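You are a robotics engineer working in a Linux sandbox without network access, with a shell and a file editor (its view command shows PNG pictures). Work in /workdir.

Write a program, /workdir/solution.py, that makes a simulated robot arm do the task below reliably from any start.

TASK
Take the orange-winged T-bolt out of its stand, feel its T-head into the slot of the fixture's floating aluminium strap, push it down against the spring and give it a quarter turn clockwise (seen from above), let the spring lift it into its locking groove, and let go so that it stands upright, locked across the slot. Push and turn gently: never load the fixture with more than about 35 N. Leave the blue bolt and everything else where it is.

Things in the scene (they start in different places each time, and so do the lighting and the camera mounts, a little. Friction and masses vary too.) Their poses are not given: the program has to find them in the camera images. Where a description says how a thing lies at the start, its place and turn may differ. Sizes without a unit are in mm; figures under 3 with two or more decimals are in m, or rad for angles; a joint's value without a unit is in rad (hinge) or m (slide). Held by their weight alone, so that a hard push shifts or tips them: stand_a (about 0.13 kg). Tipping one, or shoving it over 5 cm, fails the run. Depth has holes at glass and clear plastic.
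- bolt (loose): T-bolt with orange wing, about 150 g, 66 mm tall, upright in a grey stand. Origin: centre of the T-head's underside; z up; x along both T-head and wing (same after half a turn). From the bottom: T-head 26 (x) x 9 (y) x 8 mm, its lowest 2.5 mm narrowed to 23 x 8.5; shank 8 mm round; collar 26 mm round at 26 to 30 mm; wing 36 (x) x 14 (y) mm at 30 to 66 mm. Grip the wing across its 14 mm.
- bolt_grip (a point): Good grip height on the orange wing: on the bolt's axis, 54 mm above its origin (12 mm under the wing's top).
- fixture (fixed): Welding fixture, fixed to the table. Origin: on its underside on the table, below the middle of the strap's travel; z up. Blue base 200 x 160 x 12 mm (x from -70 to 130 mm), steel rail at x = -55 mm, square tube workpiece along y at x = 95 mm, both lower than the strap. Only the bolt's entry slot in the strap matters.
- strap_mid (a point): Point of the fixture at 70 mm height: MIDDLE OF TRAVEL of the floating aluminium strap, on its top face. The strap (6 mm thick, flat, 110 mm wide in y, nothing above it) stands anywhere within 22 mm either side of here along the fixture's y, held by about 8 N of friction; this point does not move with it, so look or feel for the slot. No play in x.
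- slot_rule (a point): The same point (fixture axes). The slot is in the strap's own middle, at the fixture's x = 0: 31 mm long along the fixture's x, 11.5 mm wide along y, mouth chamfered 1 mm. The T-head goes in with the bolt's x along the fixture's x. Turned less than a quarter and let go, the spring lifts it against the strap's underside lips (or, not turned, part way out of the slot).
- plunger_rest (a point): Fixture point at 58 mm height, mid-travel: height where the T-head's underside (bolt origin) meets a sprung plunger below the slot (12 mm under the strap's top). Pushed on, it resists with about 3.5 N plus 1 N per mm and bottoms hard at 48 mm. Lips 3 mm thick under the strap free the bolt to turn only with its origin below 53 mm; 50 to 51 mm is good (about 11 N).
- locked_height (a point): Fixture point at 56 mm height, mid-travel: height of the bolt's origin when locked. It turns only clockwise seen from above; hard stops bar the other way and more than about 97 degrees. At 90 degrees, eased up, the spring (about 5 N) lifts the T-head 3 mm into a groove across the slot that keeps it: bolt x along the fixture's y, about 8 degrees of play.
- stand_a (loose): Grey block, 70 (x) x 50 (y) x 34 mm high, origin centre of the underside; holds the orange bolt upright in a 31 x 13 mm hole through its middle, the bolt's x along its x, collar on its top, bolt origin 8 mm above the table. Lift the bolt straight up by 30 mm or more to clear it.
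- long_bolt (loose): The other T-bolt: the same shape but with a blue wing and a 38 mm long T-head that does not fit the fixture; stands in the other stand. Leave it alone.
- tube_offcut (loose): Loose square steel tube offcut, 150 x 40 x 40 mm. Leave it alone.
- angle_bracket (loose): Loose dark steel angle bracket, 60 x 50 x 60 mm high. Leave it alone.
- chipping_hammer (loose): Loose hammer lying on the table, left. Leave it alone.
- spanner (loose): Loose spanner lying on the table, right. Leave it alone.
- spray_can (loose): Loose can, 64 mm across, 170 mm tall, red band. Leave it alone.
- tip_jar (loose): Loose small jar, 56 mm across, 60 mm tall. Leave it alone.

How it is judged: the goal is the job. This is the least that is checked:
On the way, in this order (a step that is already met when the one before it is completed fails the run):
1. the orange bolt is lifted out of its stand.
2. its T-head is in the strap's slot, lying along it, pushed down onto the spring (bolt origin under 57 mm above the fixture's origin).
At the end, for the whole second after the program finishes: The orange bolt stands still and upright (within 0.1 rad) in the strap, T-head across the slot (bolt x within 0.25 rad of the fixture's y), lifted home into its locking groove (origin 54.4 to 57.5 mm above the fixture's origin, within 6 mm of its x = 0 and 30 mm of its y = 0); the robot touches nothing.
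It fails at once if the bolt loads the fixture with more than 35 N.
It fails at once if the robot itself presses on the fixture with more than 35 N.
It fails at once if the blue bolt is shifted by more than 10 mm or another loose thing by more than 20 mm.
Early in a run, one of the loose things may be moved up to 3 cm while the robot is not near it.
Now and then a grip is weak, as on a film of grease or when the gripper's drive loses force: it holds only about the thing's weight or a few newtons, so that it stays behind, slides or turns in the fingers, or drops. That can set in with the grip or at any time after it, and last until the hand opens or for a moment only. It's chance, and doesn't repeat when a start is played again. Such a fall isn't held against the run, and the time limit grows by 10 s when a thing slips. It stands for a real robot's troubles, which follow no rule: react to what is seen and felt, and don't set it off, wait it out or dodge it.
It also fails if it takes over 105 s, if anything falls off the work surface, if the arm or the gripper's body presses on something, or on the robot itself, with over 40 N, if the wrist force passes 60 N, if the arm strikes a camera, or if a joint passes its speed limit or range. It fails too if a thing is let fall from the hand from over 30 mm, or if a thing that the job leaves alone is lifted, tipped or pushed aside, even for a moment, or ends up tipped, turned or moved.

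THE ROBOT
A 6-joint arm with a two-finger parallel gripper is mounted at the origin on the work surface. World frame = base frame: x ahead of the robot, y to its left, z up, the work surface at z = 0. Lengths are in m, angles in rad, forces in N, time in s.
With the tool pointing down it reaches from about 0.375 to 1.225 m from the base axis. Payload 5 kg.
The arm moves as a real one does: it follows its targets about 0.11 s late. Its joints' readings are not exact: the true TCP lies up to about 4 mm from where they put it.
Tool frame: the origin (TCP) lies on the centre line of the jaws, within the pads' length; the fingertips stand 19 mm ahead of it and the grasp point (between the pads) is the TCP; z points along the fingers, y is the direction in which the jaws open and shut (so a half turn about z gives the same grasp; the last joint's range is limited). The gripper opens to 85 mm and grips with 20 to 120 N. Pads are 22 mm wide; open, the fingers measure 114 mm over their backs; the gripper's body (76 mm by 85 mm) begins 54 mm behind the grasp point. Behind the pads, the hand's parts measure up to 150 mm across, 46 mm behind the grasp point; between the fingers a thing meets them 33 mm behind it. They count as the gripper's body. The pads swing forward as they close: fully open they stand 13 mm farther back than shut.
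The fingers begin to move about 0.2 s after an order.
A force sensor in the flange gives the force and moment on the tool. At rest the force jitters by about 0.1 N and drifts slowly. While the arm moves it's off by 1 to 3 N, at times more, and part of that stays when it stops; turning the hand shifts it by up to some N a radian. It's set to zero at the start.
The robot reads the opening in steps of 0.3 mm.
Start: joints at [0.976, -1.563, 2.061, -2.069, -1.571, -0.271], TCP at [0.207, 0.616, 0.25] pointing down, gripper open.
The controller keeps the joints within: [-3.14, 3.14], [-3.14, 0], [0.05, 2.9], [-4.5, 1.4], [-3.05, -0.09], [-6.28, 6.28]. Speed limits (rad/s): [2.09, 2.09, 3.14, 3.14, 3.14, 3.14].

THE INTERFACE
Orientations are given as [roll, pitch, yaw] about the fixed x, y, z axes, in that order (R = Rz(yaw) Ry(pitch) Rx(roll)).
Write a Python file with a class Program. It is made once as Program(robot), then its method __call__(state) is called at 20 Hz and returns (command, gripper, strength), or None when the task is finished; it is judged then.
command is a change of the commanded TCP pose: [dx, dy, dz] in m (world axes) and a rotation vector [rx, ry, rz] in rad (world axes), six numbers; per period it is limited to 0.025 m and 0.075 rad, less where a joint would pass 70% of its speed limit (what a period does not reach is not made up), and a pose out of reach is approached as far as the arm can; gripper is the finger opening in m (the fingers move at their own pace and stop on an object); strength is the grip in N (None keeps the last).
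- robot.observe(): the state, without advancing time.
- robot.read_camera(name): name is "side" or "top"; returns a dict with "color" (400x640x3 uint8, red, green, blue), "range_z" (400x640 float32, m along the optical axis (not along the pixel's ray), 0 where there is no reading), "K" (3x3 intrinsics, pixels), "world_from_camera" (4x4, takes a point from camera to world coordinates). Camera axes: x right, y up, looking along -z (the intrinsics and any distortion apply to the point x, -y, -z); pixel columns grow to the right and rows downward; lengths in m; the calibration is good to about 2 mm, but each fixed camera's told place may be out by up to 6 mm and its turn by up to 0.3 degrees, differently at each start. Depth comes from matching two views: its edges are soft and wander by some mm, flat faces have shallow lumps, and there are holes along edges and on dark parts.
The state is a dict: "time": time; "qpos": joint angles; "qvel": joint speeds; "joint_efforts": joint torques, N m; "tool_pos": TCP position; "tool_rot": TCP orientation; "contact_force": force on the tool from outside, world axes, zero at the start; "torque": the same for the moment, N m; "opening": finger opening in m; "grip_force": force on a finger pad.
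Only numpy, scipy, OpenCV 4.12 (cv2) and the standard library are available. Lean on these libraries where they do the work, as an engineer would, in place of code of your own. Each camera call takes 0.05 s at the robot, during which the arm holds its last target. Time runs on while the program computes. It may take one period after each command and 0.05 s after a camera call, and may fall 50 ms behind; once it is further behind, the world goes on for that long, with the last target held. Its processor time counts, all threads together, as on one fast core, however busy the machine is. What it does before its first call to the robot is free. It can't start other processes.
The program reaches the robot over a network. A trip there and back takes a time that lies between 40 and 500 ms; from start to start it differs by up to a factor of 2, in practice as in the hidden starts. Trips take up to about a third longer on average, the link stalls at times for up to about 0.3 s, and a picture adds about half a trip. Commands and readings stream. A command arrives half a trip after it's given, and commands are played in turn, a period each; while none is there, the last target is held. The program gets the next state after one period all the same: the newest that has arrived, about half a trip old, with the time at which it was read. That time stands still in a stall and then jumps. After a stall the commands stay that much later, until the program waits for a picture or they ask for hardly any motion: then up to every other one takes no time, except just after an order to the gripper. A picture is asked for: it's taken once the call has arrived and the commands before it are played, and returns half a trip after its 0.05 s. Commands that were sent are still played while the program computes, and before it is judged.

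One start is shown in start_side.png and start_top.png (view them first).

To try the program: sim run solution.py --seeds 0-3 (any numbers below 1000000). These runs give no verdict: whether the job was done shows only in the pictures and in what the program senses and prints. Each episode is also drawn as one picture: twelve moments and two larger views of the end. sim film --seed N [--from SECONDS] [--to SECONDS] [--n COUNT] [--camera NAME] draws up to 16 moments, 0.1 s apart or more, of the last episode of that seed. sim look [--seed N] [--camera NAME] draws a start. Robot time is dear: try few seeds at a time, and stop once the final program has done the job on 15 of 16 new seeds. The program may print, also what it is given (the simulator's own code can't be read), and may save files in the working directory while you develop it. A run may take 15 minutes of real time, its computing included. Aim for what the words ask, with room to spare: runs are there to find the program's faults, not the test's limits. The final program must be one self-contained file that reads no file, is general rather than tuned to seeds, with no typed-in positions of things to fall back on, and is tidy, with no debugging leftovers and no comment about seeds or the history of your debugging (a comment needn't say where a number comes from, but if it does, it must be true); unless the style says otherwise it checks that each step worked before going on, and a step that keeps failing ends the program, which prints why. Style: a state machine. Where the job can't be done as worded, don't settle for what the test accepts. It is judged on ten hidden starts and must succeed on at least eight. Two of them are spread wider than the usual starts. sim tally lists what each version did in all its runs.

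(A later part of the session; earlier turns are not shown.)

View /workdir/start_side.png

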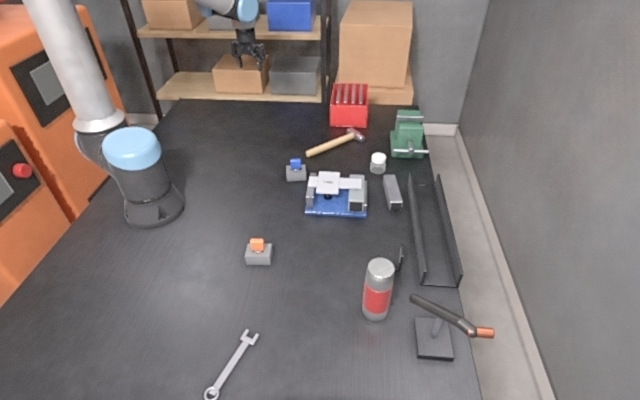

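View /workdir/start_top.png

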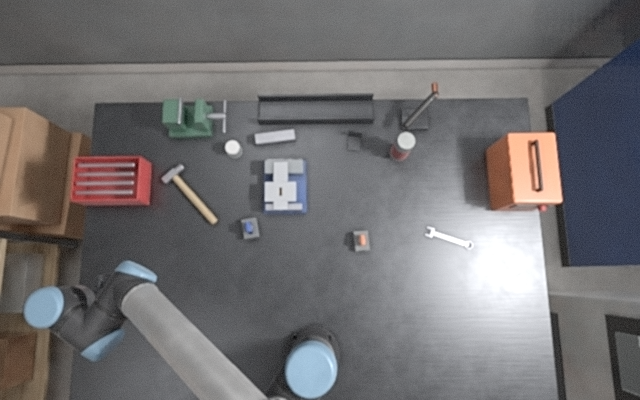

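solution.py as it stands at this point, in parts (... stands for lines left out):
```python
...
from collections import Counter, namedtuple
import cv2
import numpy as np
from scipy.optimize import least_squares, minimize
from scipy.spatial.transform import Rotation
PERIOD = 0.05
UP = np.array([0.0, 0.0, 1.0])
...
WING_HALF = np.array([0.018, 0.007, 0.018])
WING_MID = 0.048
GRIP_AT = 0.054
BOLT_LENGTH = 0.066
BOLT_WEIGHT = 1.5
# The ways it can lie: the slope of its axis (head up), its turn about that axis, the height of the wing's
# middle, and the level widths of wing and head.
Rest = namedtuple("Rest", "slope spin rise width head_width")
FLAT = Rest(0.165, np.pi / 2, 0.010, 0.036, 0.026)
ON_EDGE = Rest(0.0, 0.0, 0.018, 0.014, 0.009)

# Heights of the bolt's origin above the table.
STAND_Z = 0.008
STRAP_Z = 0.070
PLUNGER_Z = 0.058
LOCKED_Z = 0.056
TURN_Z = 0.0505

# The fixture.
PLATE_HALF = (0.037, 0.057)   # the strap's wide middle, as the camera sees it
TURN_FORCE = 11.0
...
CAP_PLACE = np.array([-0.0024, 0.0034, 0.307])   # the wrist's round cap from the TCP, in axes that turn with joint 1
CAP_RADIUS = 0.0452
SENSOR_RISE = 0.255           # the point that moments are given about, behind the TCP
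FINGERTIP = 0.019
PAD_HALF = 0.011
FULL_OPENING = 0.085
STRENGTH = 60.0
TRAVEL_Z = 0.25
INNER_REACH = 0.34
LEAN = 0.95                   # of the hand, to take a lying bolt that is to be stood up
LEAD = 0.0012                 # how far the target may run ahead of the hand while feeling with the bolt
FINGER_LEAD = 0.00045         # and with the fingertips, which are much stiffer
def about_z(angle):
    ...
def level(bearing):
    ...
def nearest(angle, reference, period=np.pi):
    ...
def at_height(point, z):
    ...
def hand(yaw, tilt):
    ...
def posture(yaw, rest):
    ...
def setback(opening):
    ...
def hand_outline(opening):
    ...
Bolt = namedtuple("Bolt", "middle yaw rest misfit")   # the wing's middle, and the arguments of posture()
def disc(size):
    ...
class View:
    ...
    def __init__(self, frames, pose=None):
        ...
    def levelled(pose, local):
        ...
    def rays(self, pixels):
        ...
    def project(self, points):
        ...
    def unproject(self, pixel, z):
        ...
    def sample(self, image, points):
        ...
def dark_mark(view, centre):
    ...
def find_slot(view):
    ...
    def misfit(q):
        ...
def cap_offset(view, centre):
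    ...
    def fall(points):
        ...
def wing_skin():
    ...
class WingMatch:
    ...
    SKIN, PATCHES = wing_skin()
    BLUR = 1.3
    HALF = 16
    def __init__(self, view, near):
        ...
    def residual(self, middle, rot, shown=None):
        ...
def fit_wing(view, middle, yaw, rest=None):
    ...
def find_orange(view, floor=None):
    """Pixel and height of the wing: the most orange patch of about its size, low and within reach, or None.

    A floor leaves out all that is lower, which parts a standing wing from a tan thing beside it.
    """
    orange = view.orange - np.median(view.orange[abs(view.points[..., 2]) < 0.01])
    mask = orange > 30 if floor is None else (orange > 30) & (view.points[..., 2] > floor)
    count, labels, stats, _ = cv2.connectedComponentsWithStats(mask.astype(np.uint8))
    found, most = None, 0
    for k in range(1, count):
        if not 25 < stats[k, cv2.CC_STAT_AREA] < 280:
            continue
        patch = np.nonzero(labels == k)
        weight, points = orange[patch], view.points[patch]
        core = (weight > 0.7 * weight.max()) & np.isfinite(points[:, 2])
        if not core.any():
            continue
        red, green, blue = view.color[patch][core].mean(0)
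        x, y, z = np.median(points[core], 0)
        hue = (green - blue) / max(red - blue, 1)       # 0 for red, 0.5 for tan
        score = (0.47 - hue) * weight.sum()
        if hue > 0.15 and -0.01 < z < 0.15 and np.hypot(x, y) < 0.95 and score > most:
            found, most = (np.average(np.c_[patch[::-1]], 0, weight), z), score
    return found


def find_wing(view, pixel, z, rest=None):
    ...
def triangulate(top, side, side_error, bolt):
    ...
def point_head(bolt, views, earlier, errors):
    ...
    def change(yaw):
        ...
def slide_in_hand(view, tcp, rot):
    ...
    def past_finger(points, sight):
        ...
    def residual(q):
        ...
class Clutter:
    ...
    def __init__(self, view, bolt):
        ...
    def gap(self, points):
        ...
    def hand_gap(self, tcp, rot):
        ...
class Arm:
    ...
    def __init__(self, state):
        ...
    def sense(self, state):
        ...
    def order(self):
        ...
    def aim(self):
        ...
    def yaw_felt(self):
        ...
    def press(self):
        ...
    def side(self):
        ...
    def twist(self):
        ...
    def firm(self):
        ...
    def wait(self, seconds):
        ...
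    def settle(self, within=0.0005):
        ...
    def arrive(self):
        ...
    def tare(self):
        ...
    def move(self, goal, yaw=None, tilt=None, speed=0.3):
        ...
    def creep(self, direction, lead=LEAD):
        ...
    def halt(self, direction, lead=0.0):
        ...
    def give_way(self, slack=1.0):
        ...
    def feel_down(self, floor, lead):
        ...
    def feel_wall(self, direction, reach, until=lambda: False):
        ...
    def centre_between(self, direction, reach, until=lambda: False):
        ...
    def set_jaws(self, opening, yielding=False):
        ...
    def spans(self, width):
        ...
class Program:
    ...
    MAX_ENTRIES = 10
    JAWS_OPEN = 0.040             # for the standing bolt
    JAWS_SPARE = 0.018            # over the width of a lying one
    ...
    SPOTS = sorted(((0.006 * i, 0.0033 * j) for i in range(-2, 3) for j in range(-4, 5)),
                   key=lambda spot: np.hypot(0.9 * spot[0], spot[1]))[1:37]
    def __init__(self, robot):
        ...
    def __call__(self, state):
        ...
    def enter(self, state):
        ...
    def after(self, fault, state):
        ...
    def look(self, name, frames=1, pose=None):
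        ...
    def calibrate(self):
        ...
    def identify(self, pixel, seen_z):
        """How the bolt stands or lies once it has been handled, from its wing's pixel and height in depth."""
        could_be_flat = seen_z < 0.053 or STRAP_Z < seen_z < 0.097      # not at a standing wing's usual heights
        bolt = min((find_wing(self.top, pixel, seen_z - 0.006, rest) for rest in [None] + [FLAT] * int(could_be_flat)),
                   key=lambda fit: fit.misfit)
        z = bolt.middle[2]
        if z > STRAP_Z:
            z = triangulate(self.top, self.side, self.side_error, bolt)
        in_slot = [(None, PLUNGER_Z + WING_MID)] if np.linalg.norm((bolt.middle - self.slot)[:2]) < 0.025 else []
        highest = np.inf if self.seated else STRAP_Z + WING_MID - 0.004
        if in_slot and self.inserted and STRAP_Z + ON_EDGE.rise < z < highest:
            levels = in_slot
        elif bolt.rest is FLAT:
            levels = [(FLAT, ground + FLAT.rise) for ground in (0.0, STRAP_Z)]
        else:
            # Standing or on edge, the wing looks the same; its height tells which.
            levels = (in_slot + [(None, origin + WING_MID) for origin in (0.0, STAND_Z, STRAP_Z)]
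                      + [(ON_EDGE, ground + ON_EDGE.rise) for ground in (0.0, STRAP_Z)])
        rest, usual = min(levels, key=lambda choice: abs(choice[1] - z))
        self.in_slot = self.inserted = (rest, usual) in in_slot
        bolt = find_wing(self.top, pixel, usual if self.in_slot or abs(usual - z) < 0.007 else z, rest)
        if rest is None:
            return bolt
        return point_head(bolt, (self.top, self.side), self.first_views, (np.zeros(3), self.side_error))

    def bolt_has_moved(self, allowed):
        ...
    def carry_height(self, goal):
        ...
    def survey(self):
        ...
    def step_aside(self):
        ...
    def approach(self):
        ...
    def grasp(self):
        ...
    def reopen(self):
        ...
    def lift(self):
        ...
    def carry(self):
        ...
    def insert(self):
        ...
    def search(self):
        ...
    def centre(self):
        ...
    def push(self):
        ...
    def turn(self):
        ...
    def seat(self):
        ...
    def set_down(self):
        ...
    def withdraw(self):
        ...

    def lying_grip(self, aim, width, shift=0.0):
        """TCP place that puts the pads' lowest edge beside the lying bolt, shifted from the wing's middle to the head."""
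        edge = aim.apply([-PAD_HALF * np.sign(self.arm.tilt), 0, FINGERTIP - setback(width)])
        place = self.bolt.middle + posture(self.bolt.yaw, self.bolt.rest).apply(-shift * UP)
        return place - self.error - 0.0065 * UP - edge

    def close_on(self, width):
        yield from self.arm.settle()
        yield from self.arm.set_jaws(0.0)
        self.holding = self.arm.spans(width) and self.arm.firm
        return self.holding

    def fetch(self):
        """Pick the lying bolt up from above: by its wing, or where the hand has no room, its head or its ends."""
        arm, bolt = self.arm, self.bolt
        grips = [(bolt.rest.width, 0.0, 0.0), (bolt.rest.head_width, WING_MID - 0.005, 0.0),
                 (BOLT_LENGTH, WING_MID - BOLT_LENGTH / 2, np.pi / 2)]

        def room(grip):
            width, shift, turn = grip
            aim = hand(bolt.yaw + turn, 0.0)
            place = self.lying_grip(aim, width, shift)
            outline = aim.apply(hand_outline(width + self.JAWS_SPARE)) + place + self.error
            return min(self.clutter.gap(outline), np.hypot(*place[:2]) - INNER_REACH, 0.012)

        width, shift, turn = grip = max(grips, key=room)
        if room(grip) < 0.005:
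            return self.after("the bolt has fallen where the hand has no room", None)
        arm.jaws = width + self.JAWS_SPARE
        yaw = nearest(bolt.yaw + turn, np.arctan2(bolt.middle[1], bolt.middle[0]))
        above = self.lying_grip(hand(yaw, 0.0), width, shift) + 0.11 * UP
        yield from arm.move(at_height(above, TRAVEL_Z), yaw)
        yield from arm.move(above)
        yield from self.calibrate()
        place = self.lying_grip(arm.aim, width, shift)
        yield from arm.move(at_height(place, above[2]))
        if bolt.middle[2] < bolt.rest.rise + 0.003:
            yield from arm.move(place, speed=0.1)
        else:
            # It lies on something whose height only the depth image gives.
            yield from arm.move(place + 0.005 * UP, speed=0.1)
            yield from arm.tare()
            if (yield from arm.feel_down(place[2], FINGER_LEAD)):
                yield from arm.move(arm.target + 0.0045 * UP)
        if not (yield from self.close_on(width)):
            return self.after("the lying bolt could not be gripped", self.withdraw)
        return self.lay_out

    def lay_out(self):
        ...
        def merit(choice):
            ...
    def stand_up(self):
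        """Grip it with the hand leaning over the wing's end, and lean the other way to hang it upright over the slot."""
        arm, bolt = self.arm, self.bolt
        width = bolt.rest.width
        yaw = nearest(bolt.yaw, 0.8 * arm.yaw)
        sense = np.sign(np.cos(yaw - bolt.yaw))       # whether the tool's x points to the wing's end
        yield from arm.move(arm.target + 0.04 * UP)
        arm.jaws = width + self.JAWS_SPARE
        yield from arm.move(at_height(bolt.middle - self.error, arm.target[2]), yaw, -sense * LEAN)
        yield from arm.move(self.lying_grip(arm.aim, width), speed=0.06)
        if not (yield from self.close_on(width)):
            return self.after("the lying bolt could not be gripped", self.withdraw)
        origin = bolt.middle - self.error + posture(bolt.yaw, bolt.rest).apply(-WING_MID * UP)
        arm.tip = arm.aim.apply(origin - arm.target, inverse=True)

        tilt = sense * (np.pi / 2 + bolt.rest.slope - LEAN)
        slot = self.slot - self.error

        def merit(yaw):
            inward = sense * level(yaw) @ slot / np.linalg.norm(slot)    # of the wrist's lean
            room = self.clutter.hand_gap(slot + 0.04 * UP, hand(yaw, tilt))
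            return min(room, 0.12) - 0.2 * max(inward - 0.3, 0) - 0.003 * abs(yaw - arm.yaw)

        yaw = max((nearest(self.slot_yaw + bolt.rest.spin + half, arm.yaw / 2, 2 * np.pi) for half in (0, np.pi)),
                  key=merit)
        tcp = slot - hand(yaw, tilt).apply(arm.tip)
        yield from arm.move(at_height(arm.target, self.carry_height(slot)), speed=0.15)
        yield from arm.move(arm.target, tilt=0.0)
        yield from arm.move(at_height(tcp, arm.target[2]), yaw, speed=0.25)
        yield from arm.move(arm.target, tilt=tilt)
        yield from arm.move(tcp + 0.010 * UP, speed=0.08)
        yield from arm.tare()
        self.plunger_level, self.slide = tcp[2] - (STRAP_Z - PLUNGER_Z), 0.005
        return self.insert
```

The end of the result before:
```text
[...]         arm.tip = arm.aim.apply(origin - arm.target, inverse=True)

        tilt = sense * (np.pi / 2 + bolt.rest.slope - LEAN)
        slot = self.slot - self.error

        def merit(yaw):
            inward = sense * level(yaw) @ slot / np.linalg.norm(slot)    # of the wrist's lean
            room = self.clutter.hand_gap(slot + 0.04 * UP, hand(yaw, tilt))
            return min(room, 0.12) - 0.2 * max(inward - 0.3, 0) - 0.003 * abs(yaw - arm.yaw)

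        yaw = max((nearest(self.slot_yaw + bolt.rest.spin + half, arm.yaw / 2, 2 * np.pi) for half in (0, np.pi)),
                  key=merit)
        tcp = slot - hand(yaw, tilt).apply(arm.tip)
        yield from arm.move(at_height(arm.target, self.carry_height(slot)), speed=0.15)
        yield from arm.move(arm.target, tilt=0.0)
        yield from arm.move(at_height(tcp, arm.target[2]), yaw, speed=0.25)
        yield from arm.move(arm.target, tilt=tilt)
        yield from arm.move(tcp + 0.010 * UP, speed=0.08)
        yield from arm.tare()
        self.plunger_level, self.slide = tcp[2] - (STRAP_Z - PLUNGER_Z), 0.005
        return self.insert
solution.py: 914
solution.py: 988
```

```bash
cd /workdir; python3 - <<'E'
s=open('solution.py').read()
def rep(a,b,n=1):
    global s
    assert s.count(a)==n,(s.count(a),a)
    s=s.replace(a,b)
def between(a,b,new):
    global s
    i=s.index(a); j=s.index(b,i) if b else len(s)
    s=s[:i]+new+s[j:]
rep("score = (0.47 - hue)","score = (0.52 - hue)")
rep("STAND_Z = 0.008\n","STAND_Z = 0.008\nSTAND_TOP_Z = 0.034\n")
between("        could_be_flat =","        rest, usual = min(",'''        from_slot = np.linalg.norm((self.top.unproject(pixel, seen_z) - self.slot)[:2])
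        grounds = (0.0, STRAP_Z) if from_slot < 0.13 else (0.0,)
        rests = [None, FLAT] if any(-0.01 < seen_z - ground < 0.027 for ground in grounds) or seen_z < 0.053 else [None]
        bolt = min((find_wing(self.top, pixel, seen_z - 0.006, rest) for rest in rests), key=lambda fit: fit.misfit)
        z = triangulate(self.top, self.side, self.side_error, bolt) if bolt.middle[2] > STRAP_Z else bolt.middle[2]

        in_slot = [(None, PLUNGER_Z + WING_MID)] if from_slot < 0.025 else []
        highest = np.inf if self.seated else STRAP_Z + WING_MID - 0.004
        if in_slot and self.inserted and STRAP_Z + ON_EDGE.rise < z < highest:
            levels = in_slot
        elif bolt.rest is FLAT:
            levels = [(FLAT, ground + FLAT.rise) for ground in grounds]
        else:
            # Standing or on edge, the wing looks the same; its height tells which.
            origins = grounds if STRAP_Z in grounds else (0.0, STAND_TOP_Z)
            levels = (in_slot + [(None, origin + WING_MID) for origin in (STAND_Z, *origins)]
                      + [(ON_EDGE, ground + ON_EDGE.rise) for ground in grounds])
''')
rep("rests = [None, FLAT] if any(-0.01 < seen_z - ground < 0.027 for ground in grounds) or seen_z < 0.053 else [None]",
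    "rests = [None, FLAT] if seen_z < 0.053 or 0 < seen_z - grounds[-1] < 0.027 else [None]")
between("    def close_on(","    def fetch(",'''    def close_on(self, width):
        """Close on the lying bolt, a second time if the grip is weak. Returns whether it is held."""
        arm = self.arm
        yield from arm.settle()
        yield from arm.set_jaws(0.0)
        if arm.spans(width) and not arm.firm:
            yield from arm.set_jaws(width + self.JAWS_SPARE)
            yield from arm.set_jaws(0.0)
        self.holding = arm.spans(width) and arm.firm
        return self.holding

''')
rep('"""TCP place that puts the pads\' lowest edge beside the lying bolt, shifted from the wing\'s middle to the head."""','"""TCP place with the pads\' lowest edge beside the lying wing\'s middle, or shifted towards the head."""')
rep('"""Grip it with the hand leaning over the wing\'s end, and lean the other way to hang it upright over the slot."""','"""Grip it leaning over the wing\'s end, then lean the other way to hang it upright over the slot."""')
open('solution.py','w').write(s)
E
awk 'length>120{print FILENAME": "FNR}' solution.py; python3 dev/v15.py | grep pkl | awk '{$1=$1};1' | cut -c1-80 | head -50
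cat > dev/tail_see.py <<'E'
_B=Program
class Program(_B):
    def enter(s,st):
        if st is None or s.entries:
            b=s.bolt
            if b is None: print('RES FAIL',s.fault); s.step=None; return
            o=fit_wing(s.side,b.middle+s.side_error,b.yaw);d=dark_mark(s.top,s.slot)
            print('RES %s slot %4.0f %4.0f yaw %5.2f (mark %5.2f) bolt %4.0f %4.0f yaw %5.2f mis %.2f side %.2f d %4.1f %4.1f se %4.1f %4.1f carry %.2f'%(st.__name__,*s.slot[:2]*1e3,s.slot_yaw,d[1]-s.slot_yaw,*b.middle[:2]*1e3,nearest(b.yaw,0),b.misfit,o.misfit,*(o.middle-b.middle-s.side_error)[:2]*1e3,*s.side_error[:2]*1e3,s.clutter.gap(b.middle+.06*UP)))
            s.step=None
        else: super().enter(st)
E
cat solution.py dev/tail_see.py > dev/run3.py; sim run dev/run3.py --seeds 30-65 | grep -E "RES|rror|stopped"
```

```text
263224.pkl z 29 [590.4 -36.8 18. ] 5.05 edge 0.022 0.09s
267323.pkl z 102 [656.7 -90.9 88. ] 0.36 edge 0.019 0.07s
289810.pkl z 124 [517.8 -14.5 118. ] -0.49 stand 0.035 0.06s
294454.pkl z 120 [548.1 -33.4 118. ] -0.33 stand 0.061 0.06s
299037.pkl z 122 [558.2 -19.2 118. ] 2.55 stand 0.028 0.06s
253033.pkl z 11 [ 458.1 -280.1 10. ] 3.61 flat 0.023 0.10s
263821.pkl z 20 [538.1 104.4 18. ] 3.49 edge 0.036 0.09s
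268142.pkl z 114 [537.2 -30.9 106. ] 0.33 stand 0.021 SLOT 0.06s
276483.pkl z 62 [ 564.6 -357.9 56. ] -0.62 stand 0.055 0.05s
279523.pkl z 12 [466.8 70.9 10. ] 4.41 flat 0.043 0.09s
282910.pkl z 10 [558.9 175.6 10. ] 4.97 flat 0.023 0.09s
292251.pkl z 14 [ 559.7 -260. 10. ] -0.08 flat 0.015 0.09s
253033.pkl z 11 [ 458.1 -280.1 10. ] 3.61 flat 0.023 0.10s
253033.pkl z 108 [471.2 -43. 106. ] -0.29 stand 0.036 SLOT 0.06s
253033.pkl z 108 [469.5 -43.6 106. ] 1.29 stand 0.026 SLOT 0.06s
255061.pkl z 66 [ 493.5 -251.7 56. ] 0.76 stand 0.016 0.05s
255061.pkl z 115 [572.7 15.9 106. ] -0.23 stand 0.022 SLOT 0.06s
255061.pkl z 114 [572.6 17.3 106. ] 1.43 stand 0.015 SLOT 0.06s
263821.pkl z 20 [538.1 104.4 18. ] 3.49 edge 0.036 0.09s
263821.pkl z 111 [422.4 -82. 106. ] -0.09 stand 0.026 SLOT 0.06s
263821.pkl z 110 [422.5 -80.1 106. ] 1.48 stand 0.027 SLOT 0.06s
264519.pkl z 64 [ 409.5 -191.5 56. ] 0.89 stand 0.030 0.05s
264519.pkl z 63 [ 411.5 -193.4 56. ] 0.86 stand 0.028 0.05s
264519.pkl z 114 [616.3 61. 106. ] 1.32 stand 0.021 SLOT 0.06s
265990.pkl z 109 [598.5 -16.5 106. ] 1.18 stand 0.015 SLOT 0.06s
267323.pkl z 28 [604.9 72.9 18. ] 3.00 edge 0.033 0.09s
267323.pkl z 112 [ 594.9 -101.5 106. ] 0.11 stand 0.021 SLOT 0.06s
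267323.pkl z 111 [595.4 -97.8 106. ] 1.51 stand 0.019 SLOT 0.06s
272010.pkl z 111 [626.9 -28.6 106. ] -0.30 stand 0.028 SLOT 0.08s
272010.pkl z 112 [627. -30.2 106. ] 1.39 stand 0.018 SLOT 0.06s
272430.pkl z 108 [533.7 -47.4 106. ] 1.47 stand 0.016 SLOT 0.06s
282910.pkl z 10 [558.9 175.6 10. ] 4.97 flat 0.023 0.10s
282910.pkl z 110 [601.2 -79.6 106. ] 0.34 stand 0.026 SLOT 0.06s
282910.pkl z 111 [601.3 -79.1 106. ] 1.83 stand 0.014 SLOT 0.06s
284861.pkl z 108 [544.9 71.2 106. ] 2.05 stand 0.025 SLOT 0.06s
284861.pkl z 108 [548.1 73. 106. ] 1.13 stand 0.024 SLOT 0.06s
289810.pkl z 123 [519.8 -17.1 118. ] 2.64 stand 0.036 0.06s
289810.pkl z 108 [510.4 -35.5 106. ] 1.16 stand 0.015 SLOT 0.06s
294454.pkl z 122 [548.2 -33.1 118. ] -0.35 stand 0.067 0.06s
294454.pkl z 110 [543.1 -50. 106. ] 1.18 stand 0.015 SLOT 0.06s
294895.pkl z 111 [562.2 -94.2 106. ] 1.58 stand 0.018 SLOT 0.06s
299037.pkl z 118 [559. -18.3 118. ] 2.57 stand 0.027 0.06s
299037.pkl z 108 [555.6 -5.2 106. ] 1.15 stand 0.021 SLOT 0.05s
    RES approach slot  466  -80 yaw  0.09 (mark -0.01) bolt  591  235 yaw -0.68 mis 0.02 side 0.02 d -0.3  2.4 se  6.9  1.0 carry 0.08
    RES approach slot  534   41 yaw -0.03 (mark -0.01) bolt  402 -341 yaw -0.21 mis 0.04 side 0.04 d  0.7 -1.4 se -5.8 -5.0 carry 0.08
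    RES approach slot  583  -12 yaw -0.17 (mark -0.00) bolt  456  392 yaw  0.32 mis 0.04 side 0.02 d -1.8  2.7 se  1.0 -1.6 carry 0.09
    RES approach slot  477  -79 yaw -0.25 (mark -0.00) bolt  515 -276 yaw -0.12 mis 0.02 side 0.01 d -0.1  0.9 se -0.0 -1.3 carry 0.08
    RES approach slot  474  -33 yaw  0.15 (mark  0.00) bolt  434  297 yaw  0.21 mis 0.02 side 0.03 d  1.4  0.6 se 10.8  3.8 carry 0.08
    RES approach slot  577  -33 yaw  0.45 (mark  0.01) bolt  409  146 yaw  0.34 mis 0.04 side 0.01 d -1.7  3.2 se -1.0  7.8 carry 0.09
    RES approach slot  575  -54 yaw -0.10 (mark  0.00) bolt  458 -275 yaw  0.74 mis 0.02 side 0.05 d  3.1 -0.0 se -2.6 -2.1 carry 0.08
    RES approach slot  491  -78 yaw  0.21 (mark  0.01) bolt  367 -236 yaw -0.84 mis 0.03 side 0.01 d -1.8 -2.0 se -3.5  4.1 carry 0.09
    RES approach slot  572   11 yaw  0.14 (mark  0.00) bolt  451  157 yaw -0.37 mis 0.02 side 0.02 d -0.1  0.7 se  2.4 -7.0 carry 0.08
    RES approach slot  556  -16 yaw -0.19 (mark  0.05) bolt  434  314 yaw -0.44 mis 0.02 side 0.02 d  1.1  1.5 se 10.9 -6.8 carry 0.09
    RES approach slot  422 -104 yaw -0.44 (mark -0.01) bolt  383  261 yaw -0.20 mis 0.03 side 0.02 d  0.9  3.0 se 10.1  6.4 carry 0.08
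    RES approach slot  480   96 yaw  0.33 (mark  0.02) bolt  585  295 yaw -0.26 mis 0.01 side 0.02 d -0.1  5.1 se -1.0  3.5 carry 0.08
    RES approach slot  563   37 yaw  0.19 (mark -0.00) bolt  378 -392 yaw  0.29 mis 0.02 side 0.04 d -1.4 -2.8 se  2.0  4.9 carry 0.08
    RES approach slot  531   29 yaw  0.34 (mark  0.00) bolt  454 -243 yaw -0.52 mis 0.03 side 0.02 d -0.2 -1.0 se  4.5 -1.7 carry 0.08
    RES approach slot  533  -72 yaw  0.47 (mark  0.03) bolt  550 -286 yaw -0.22 mis 0.02 side 0.02 d -1.2  1.7 se -4.8 -0.3 carry 0.08
    RES approach slot  471  -66 yaw  0.31 (mark -0.01) bolt  465  229 yaw  0.34 mis 0.02 side 0.02 d -3.1  4.6 se -6.2  3.5 carry 0.09
    RES approach slot  527 -142 yaw  0.12 (mark  0.02) bolt  494 -345 yaw -0.08 mis 0.02 side 0.02 d  0.0  1.3 se  4.8  3.5 carry 0.08
    RES approach slot  528   17 yaw -0.40 (mark  0.01) bolt  478 -226 yaw  0.59 mis 0.02 side 0.02 d -1.9  0.2 se  0.1 -2.6 carry 0.08
    RES approach slot  495 -101 yaw  0.19 (mark  0.02) bolt  606  188 yaw -0.15 mis 0.02 side 0.02 d -2.9  0.3 se -2.3  6.7 carry 0.07
    RES approach slot  590   52 yaw  0.11 (mark  0.03) bolt  429 -238 yaw  0.83 mis 0.02 side 0.02 d  0.2 -2.2 se  3.9  4.3 carry 0.08
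    RES approach slot  499   47 yaw  0.47 (mark  0.02) bolt  565 -360 yaw  0.06 mis 0.01 side 0.06 d  0.4 -1.9 se  1.4  8.8 carry 0.08
    RES approach slot  612 -120 yaw -0.28 (mark  0.01) bolt  388  197 yaw -0.09 mis 0.03 side 0.02 d -1.2 -2.7 se -4.2 -6.5 carry 0.09
    RES approach slot  431   27 yaw -0.50 (mark  0.01) bolt  466 -254 yaw -0.69 mis 0.04 side 0.03 d -1.5 -0.6 se  4.3  7.9 carry 0.08
    RES approach slot  518  133 yaw  0.43 (mark  0.01) bolt  415  365 yaw  0.43 mis 0.02 side 0.01 d  0.2  0.5 se 11.1  0.3 carry 0.08
    RES approach slot  433   50 yaw  0.09 (mark -0.00) bolt  534  361 yaw -0.70 mis 0.02 side 0.02 d -0.9  8.7 se  2.1  3.0 carry 0.08
    RES approach slot  430   74 yaw -0.27 (mark  0.01) bolt  516  211 yaw  0.11 mis 0.02 side 0.02 d -3.3  3.8 se  1.1 -6.1 carry 0.08
    RES approach slot  496   21 yaw  0.23 (mark -0.02) bolt  451 -355 yaw -0.19 mis 0.03 side 0.02 d  2.3  0.9 se -2.1 -0.6 carry 0.08
    RES approach slot  610  -68 yaw -0.16 (mark -0.01) bolt  533  262 yaw -0.04 mis 0.02 side 0.02 d -3.8  6.7 se  3.4 -5.4 carry 0.08
    RES approach slot  539  -97 yaw -0.29 (mark  0.00) bolt  615  335 yaw -0.12 mis 0.01 side 0.02 d -1.4  4.8 se  4.6  3.2 carry 0.08
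    RES approach slot  479  -14 yaw -0.12 (mark  0.00) bolt  415  165 yaw  0.48 mis 0.03 side 0.02 d -0.6  2.4 se  4.0  5.8 carry 0.08
    RES approach slot  486 -157 yaw  0.49 (mark  0.03) bolt  484 -319 yaw  0.81 mis 0.01 side 0.02 d -1.8 -1.0 se -1.4 -2.6 carry 0.08
    RES approach slot  620  -66 yaw  0.20 (mark  0.03) bolt  535  216 yaw  0.67 mis 0.04 side 0.02 d  1.5  0.3 se -1.0 -6.4 carry 0.08
    RES approach slot  536  -70 yaw -0.21 (mark  0.00) bolt  557  255 yaw  0.20 mis 0.01 side 0.02 d -2.2  2.3 se  4.9  1.8 carry 0.08
    RES approach slot  554  -54 yaw  0.00 (mark -0.00) bolt  437 -203 yaw -0.49 mis 0.05 side 0.01 d  0.1  0.5 se -0.1  4.0 carry 0.08
    RES approach slot  550   86 yaw -0.19 (mark -0.01) bolt  576  282 yaw  0.14 mis 0.02 side 0.02 d -2.6  5.3 se -6.1 -5.7 carry 0.08
    RES approach slot  460   86 yaw -0.27 (mark -0.00) bolt  427  263 yaw -0.85 mis 0.03 side 0.02 d -0.5  1.9 se -3.5  4.6 carry 0.08
```

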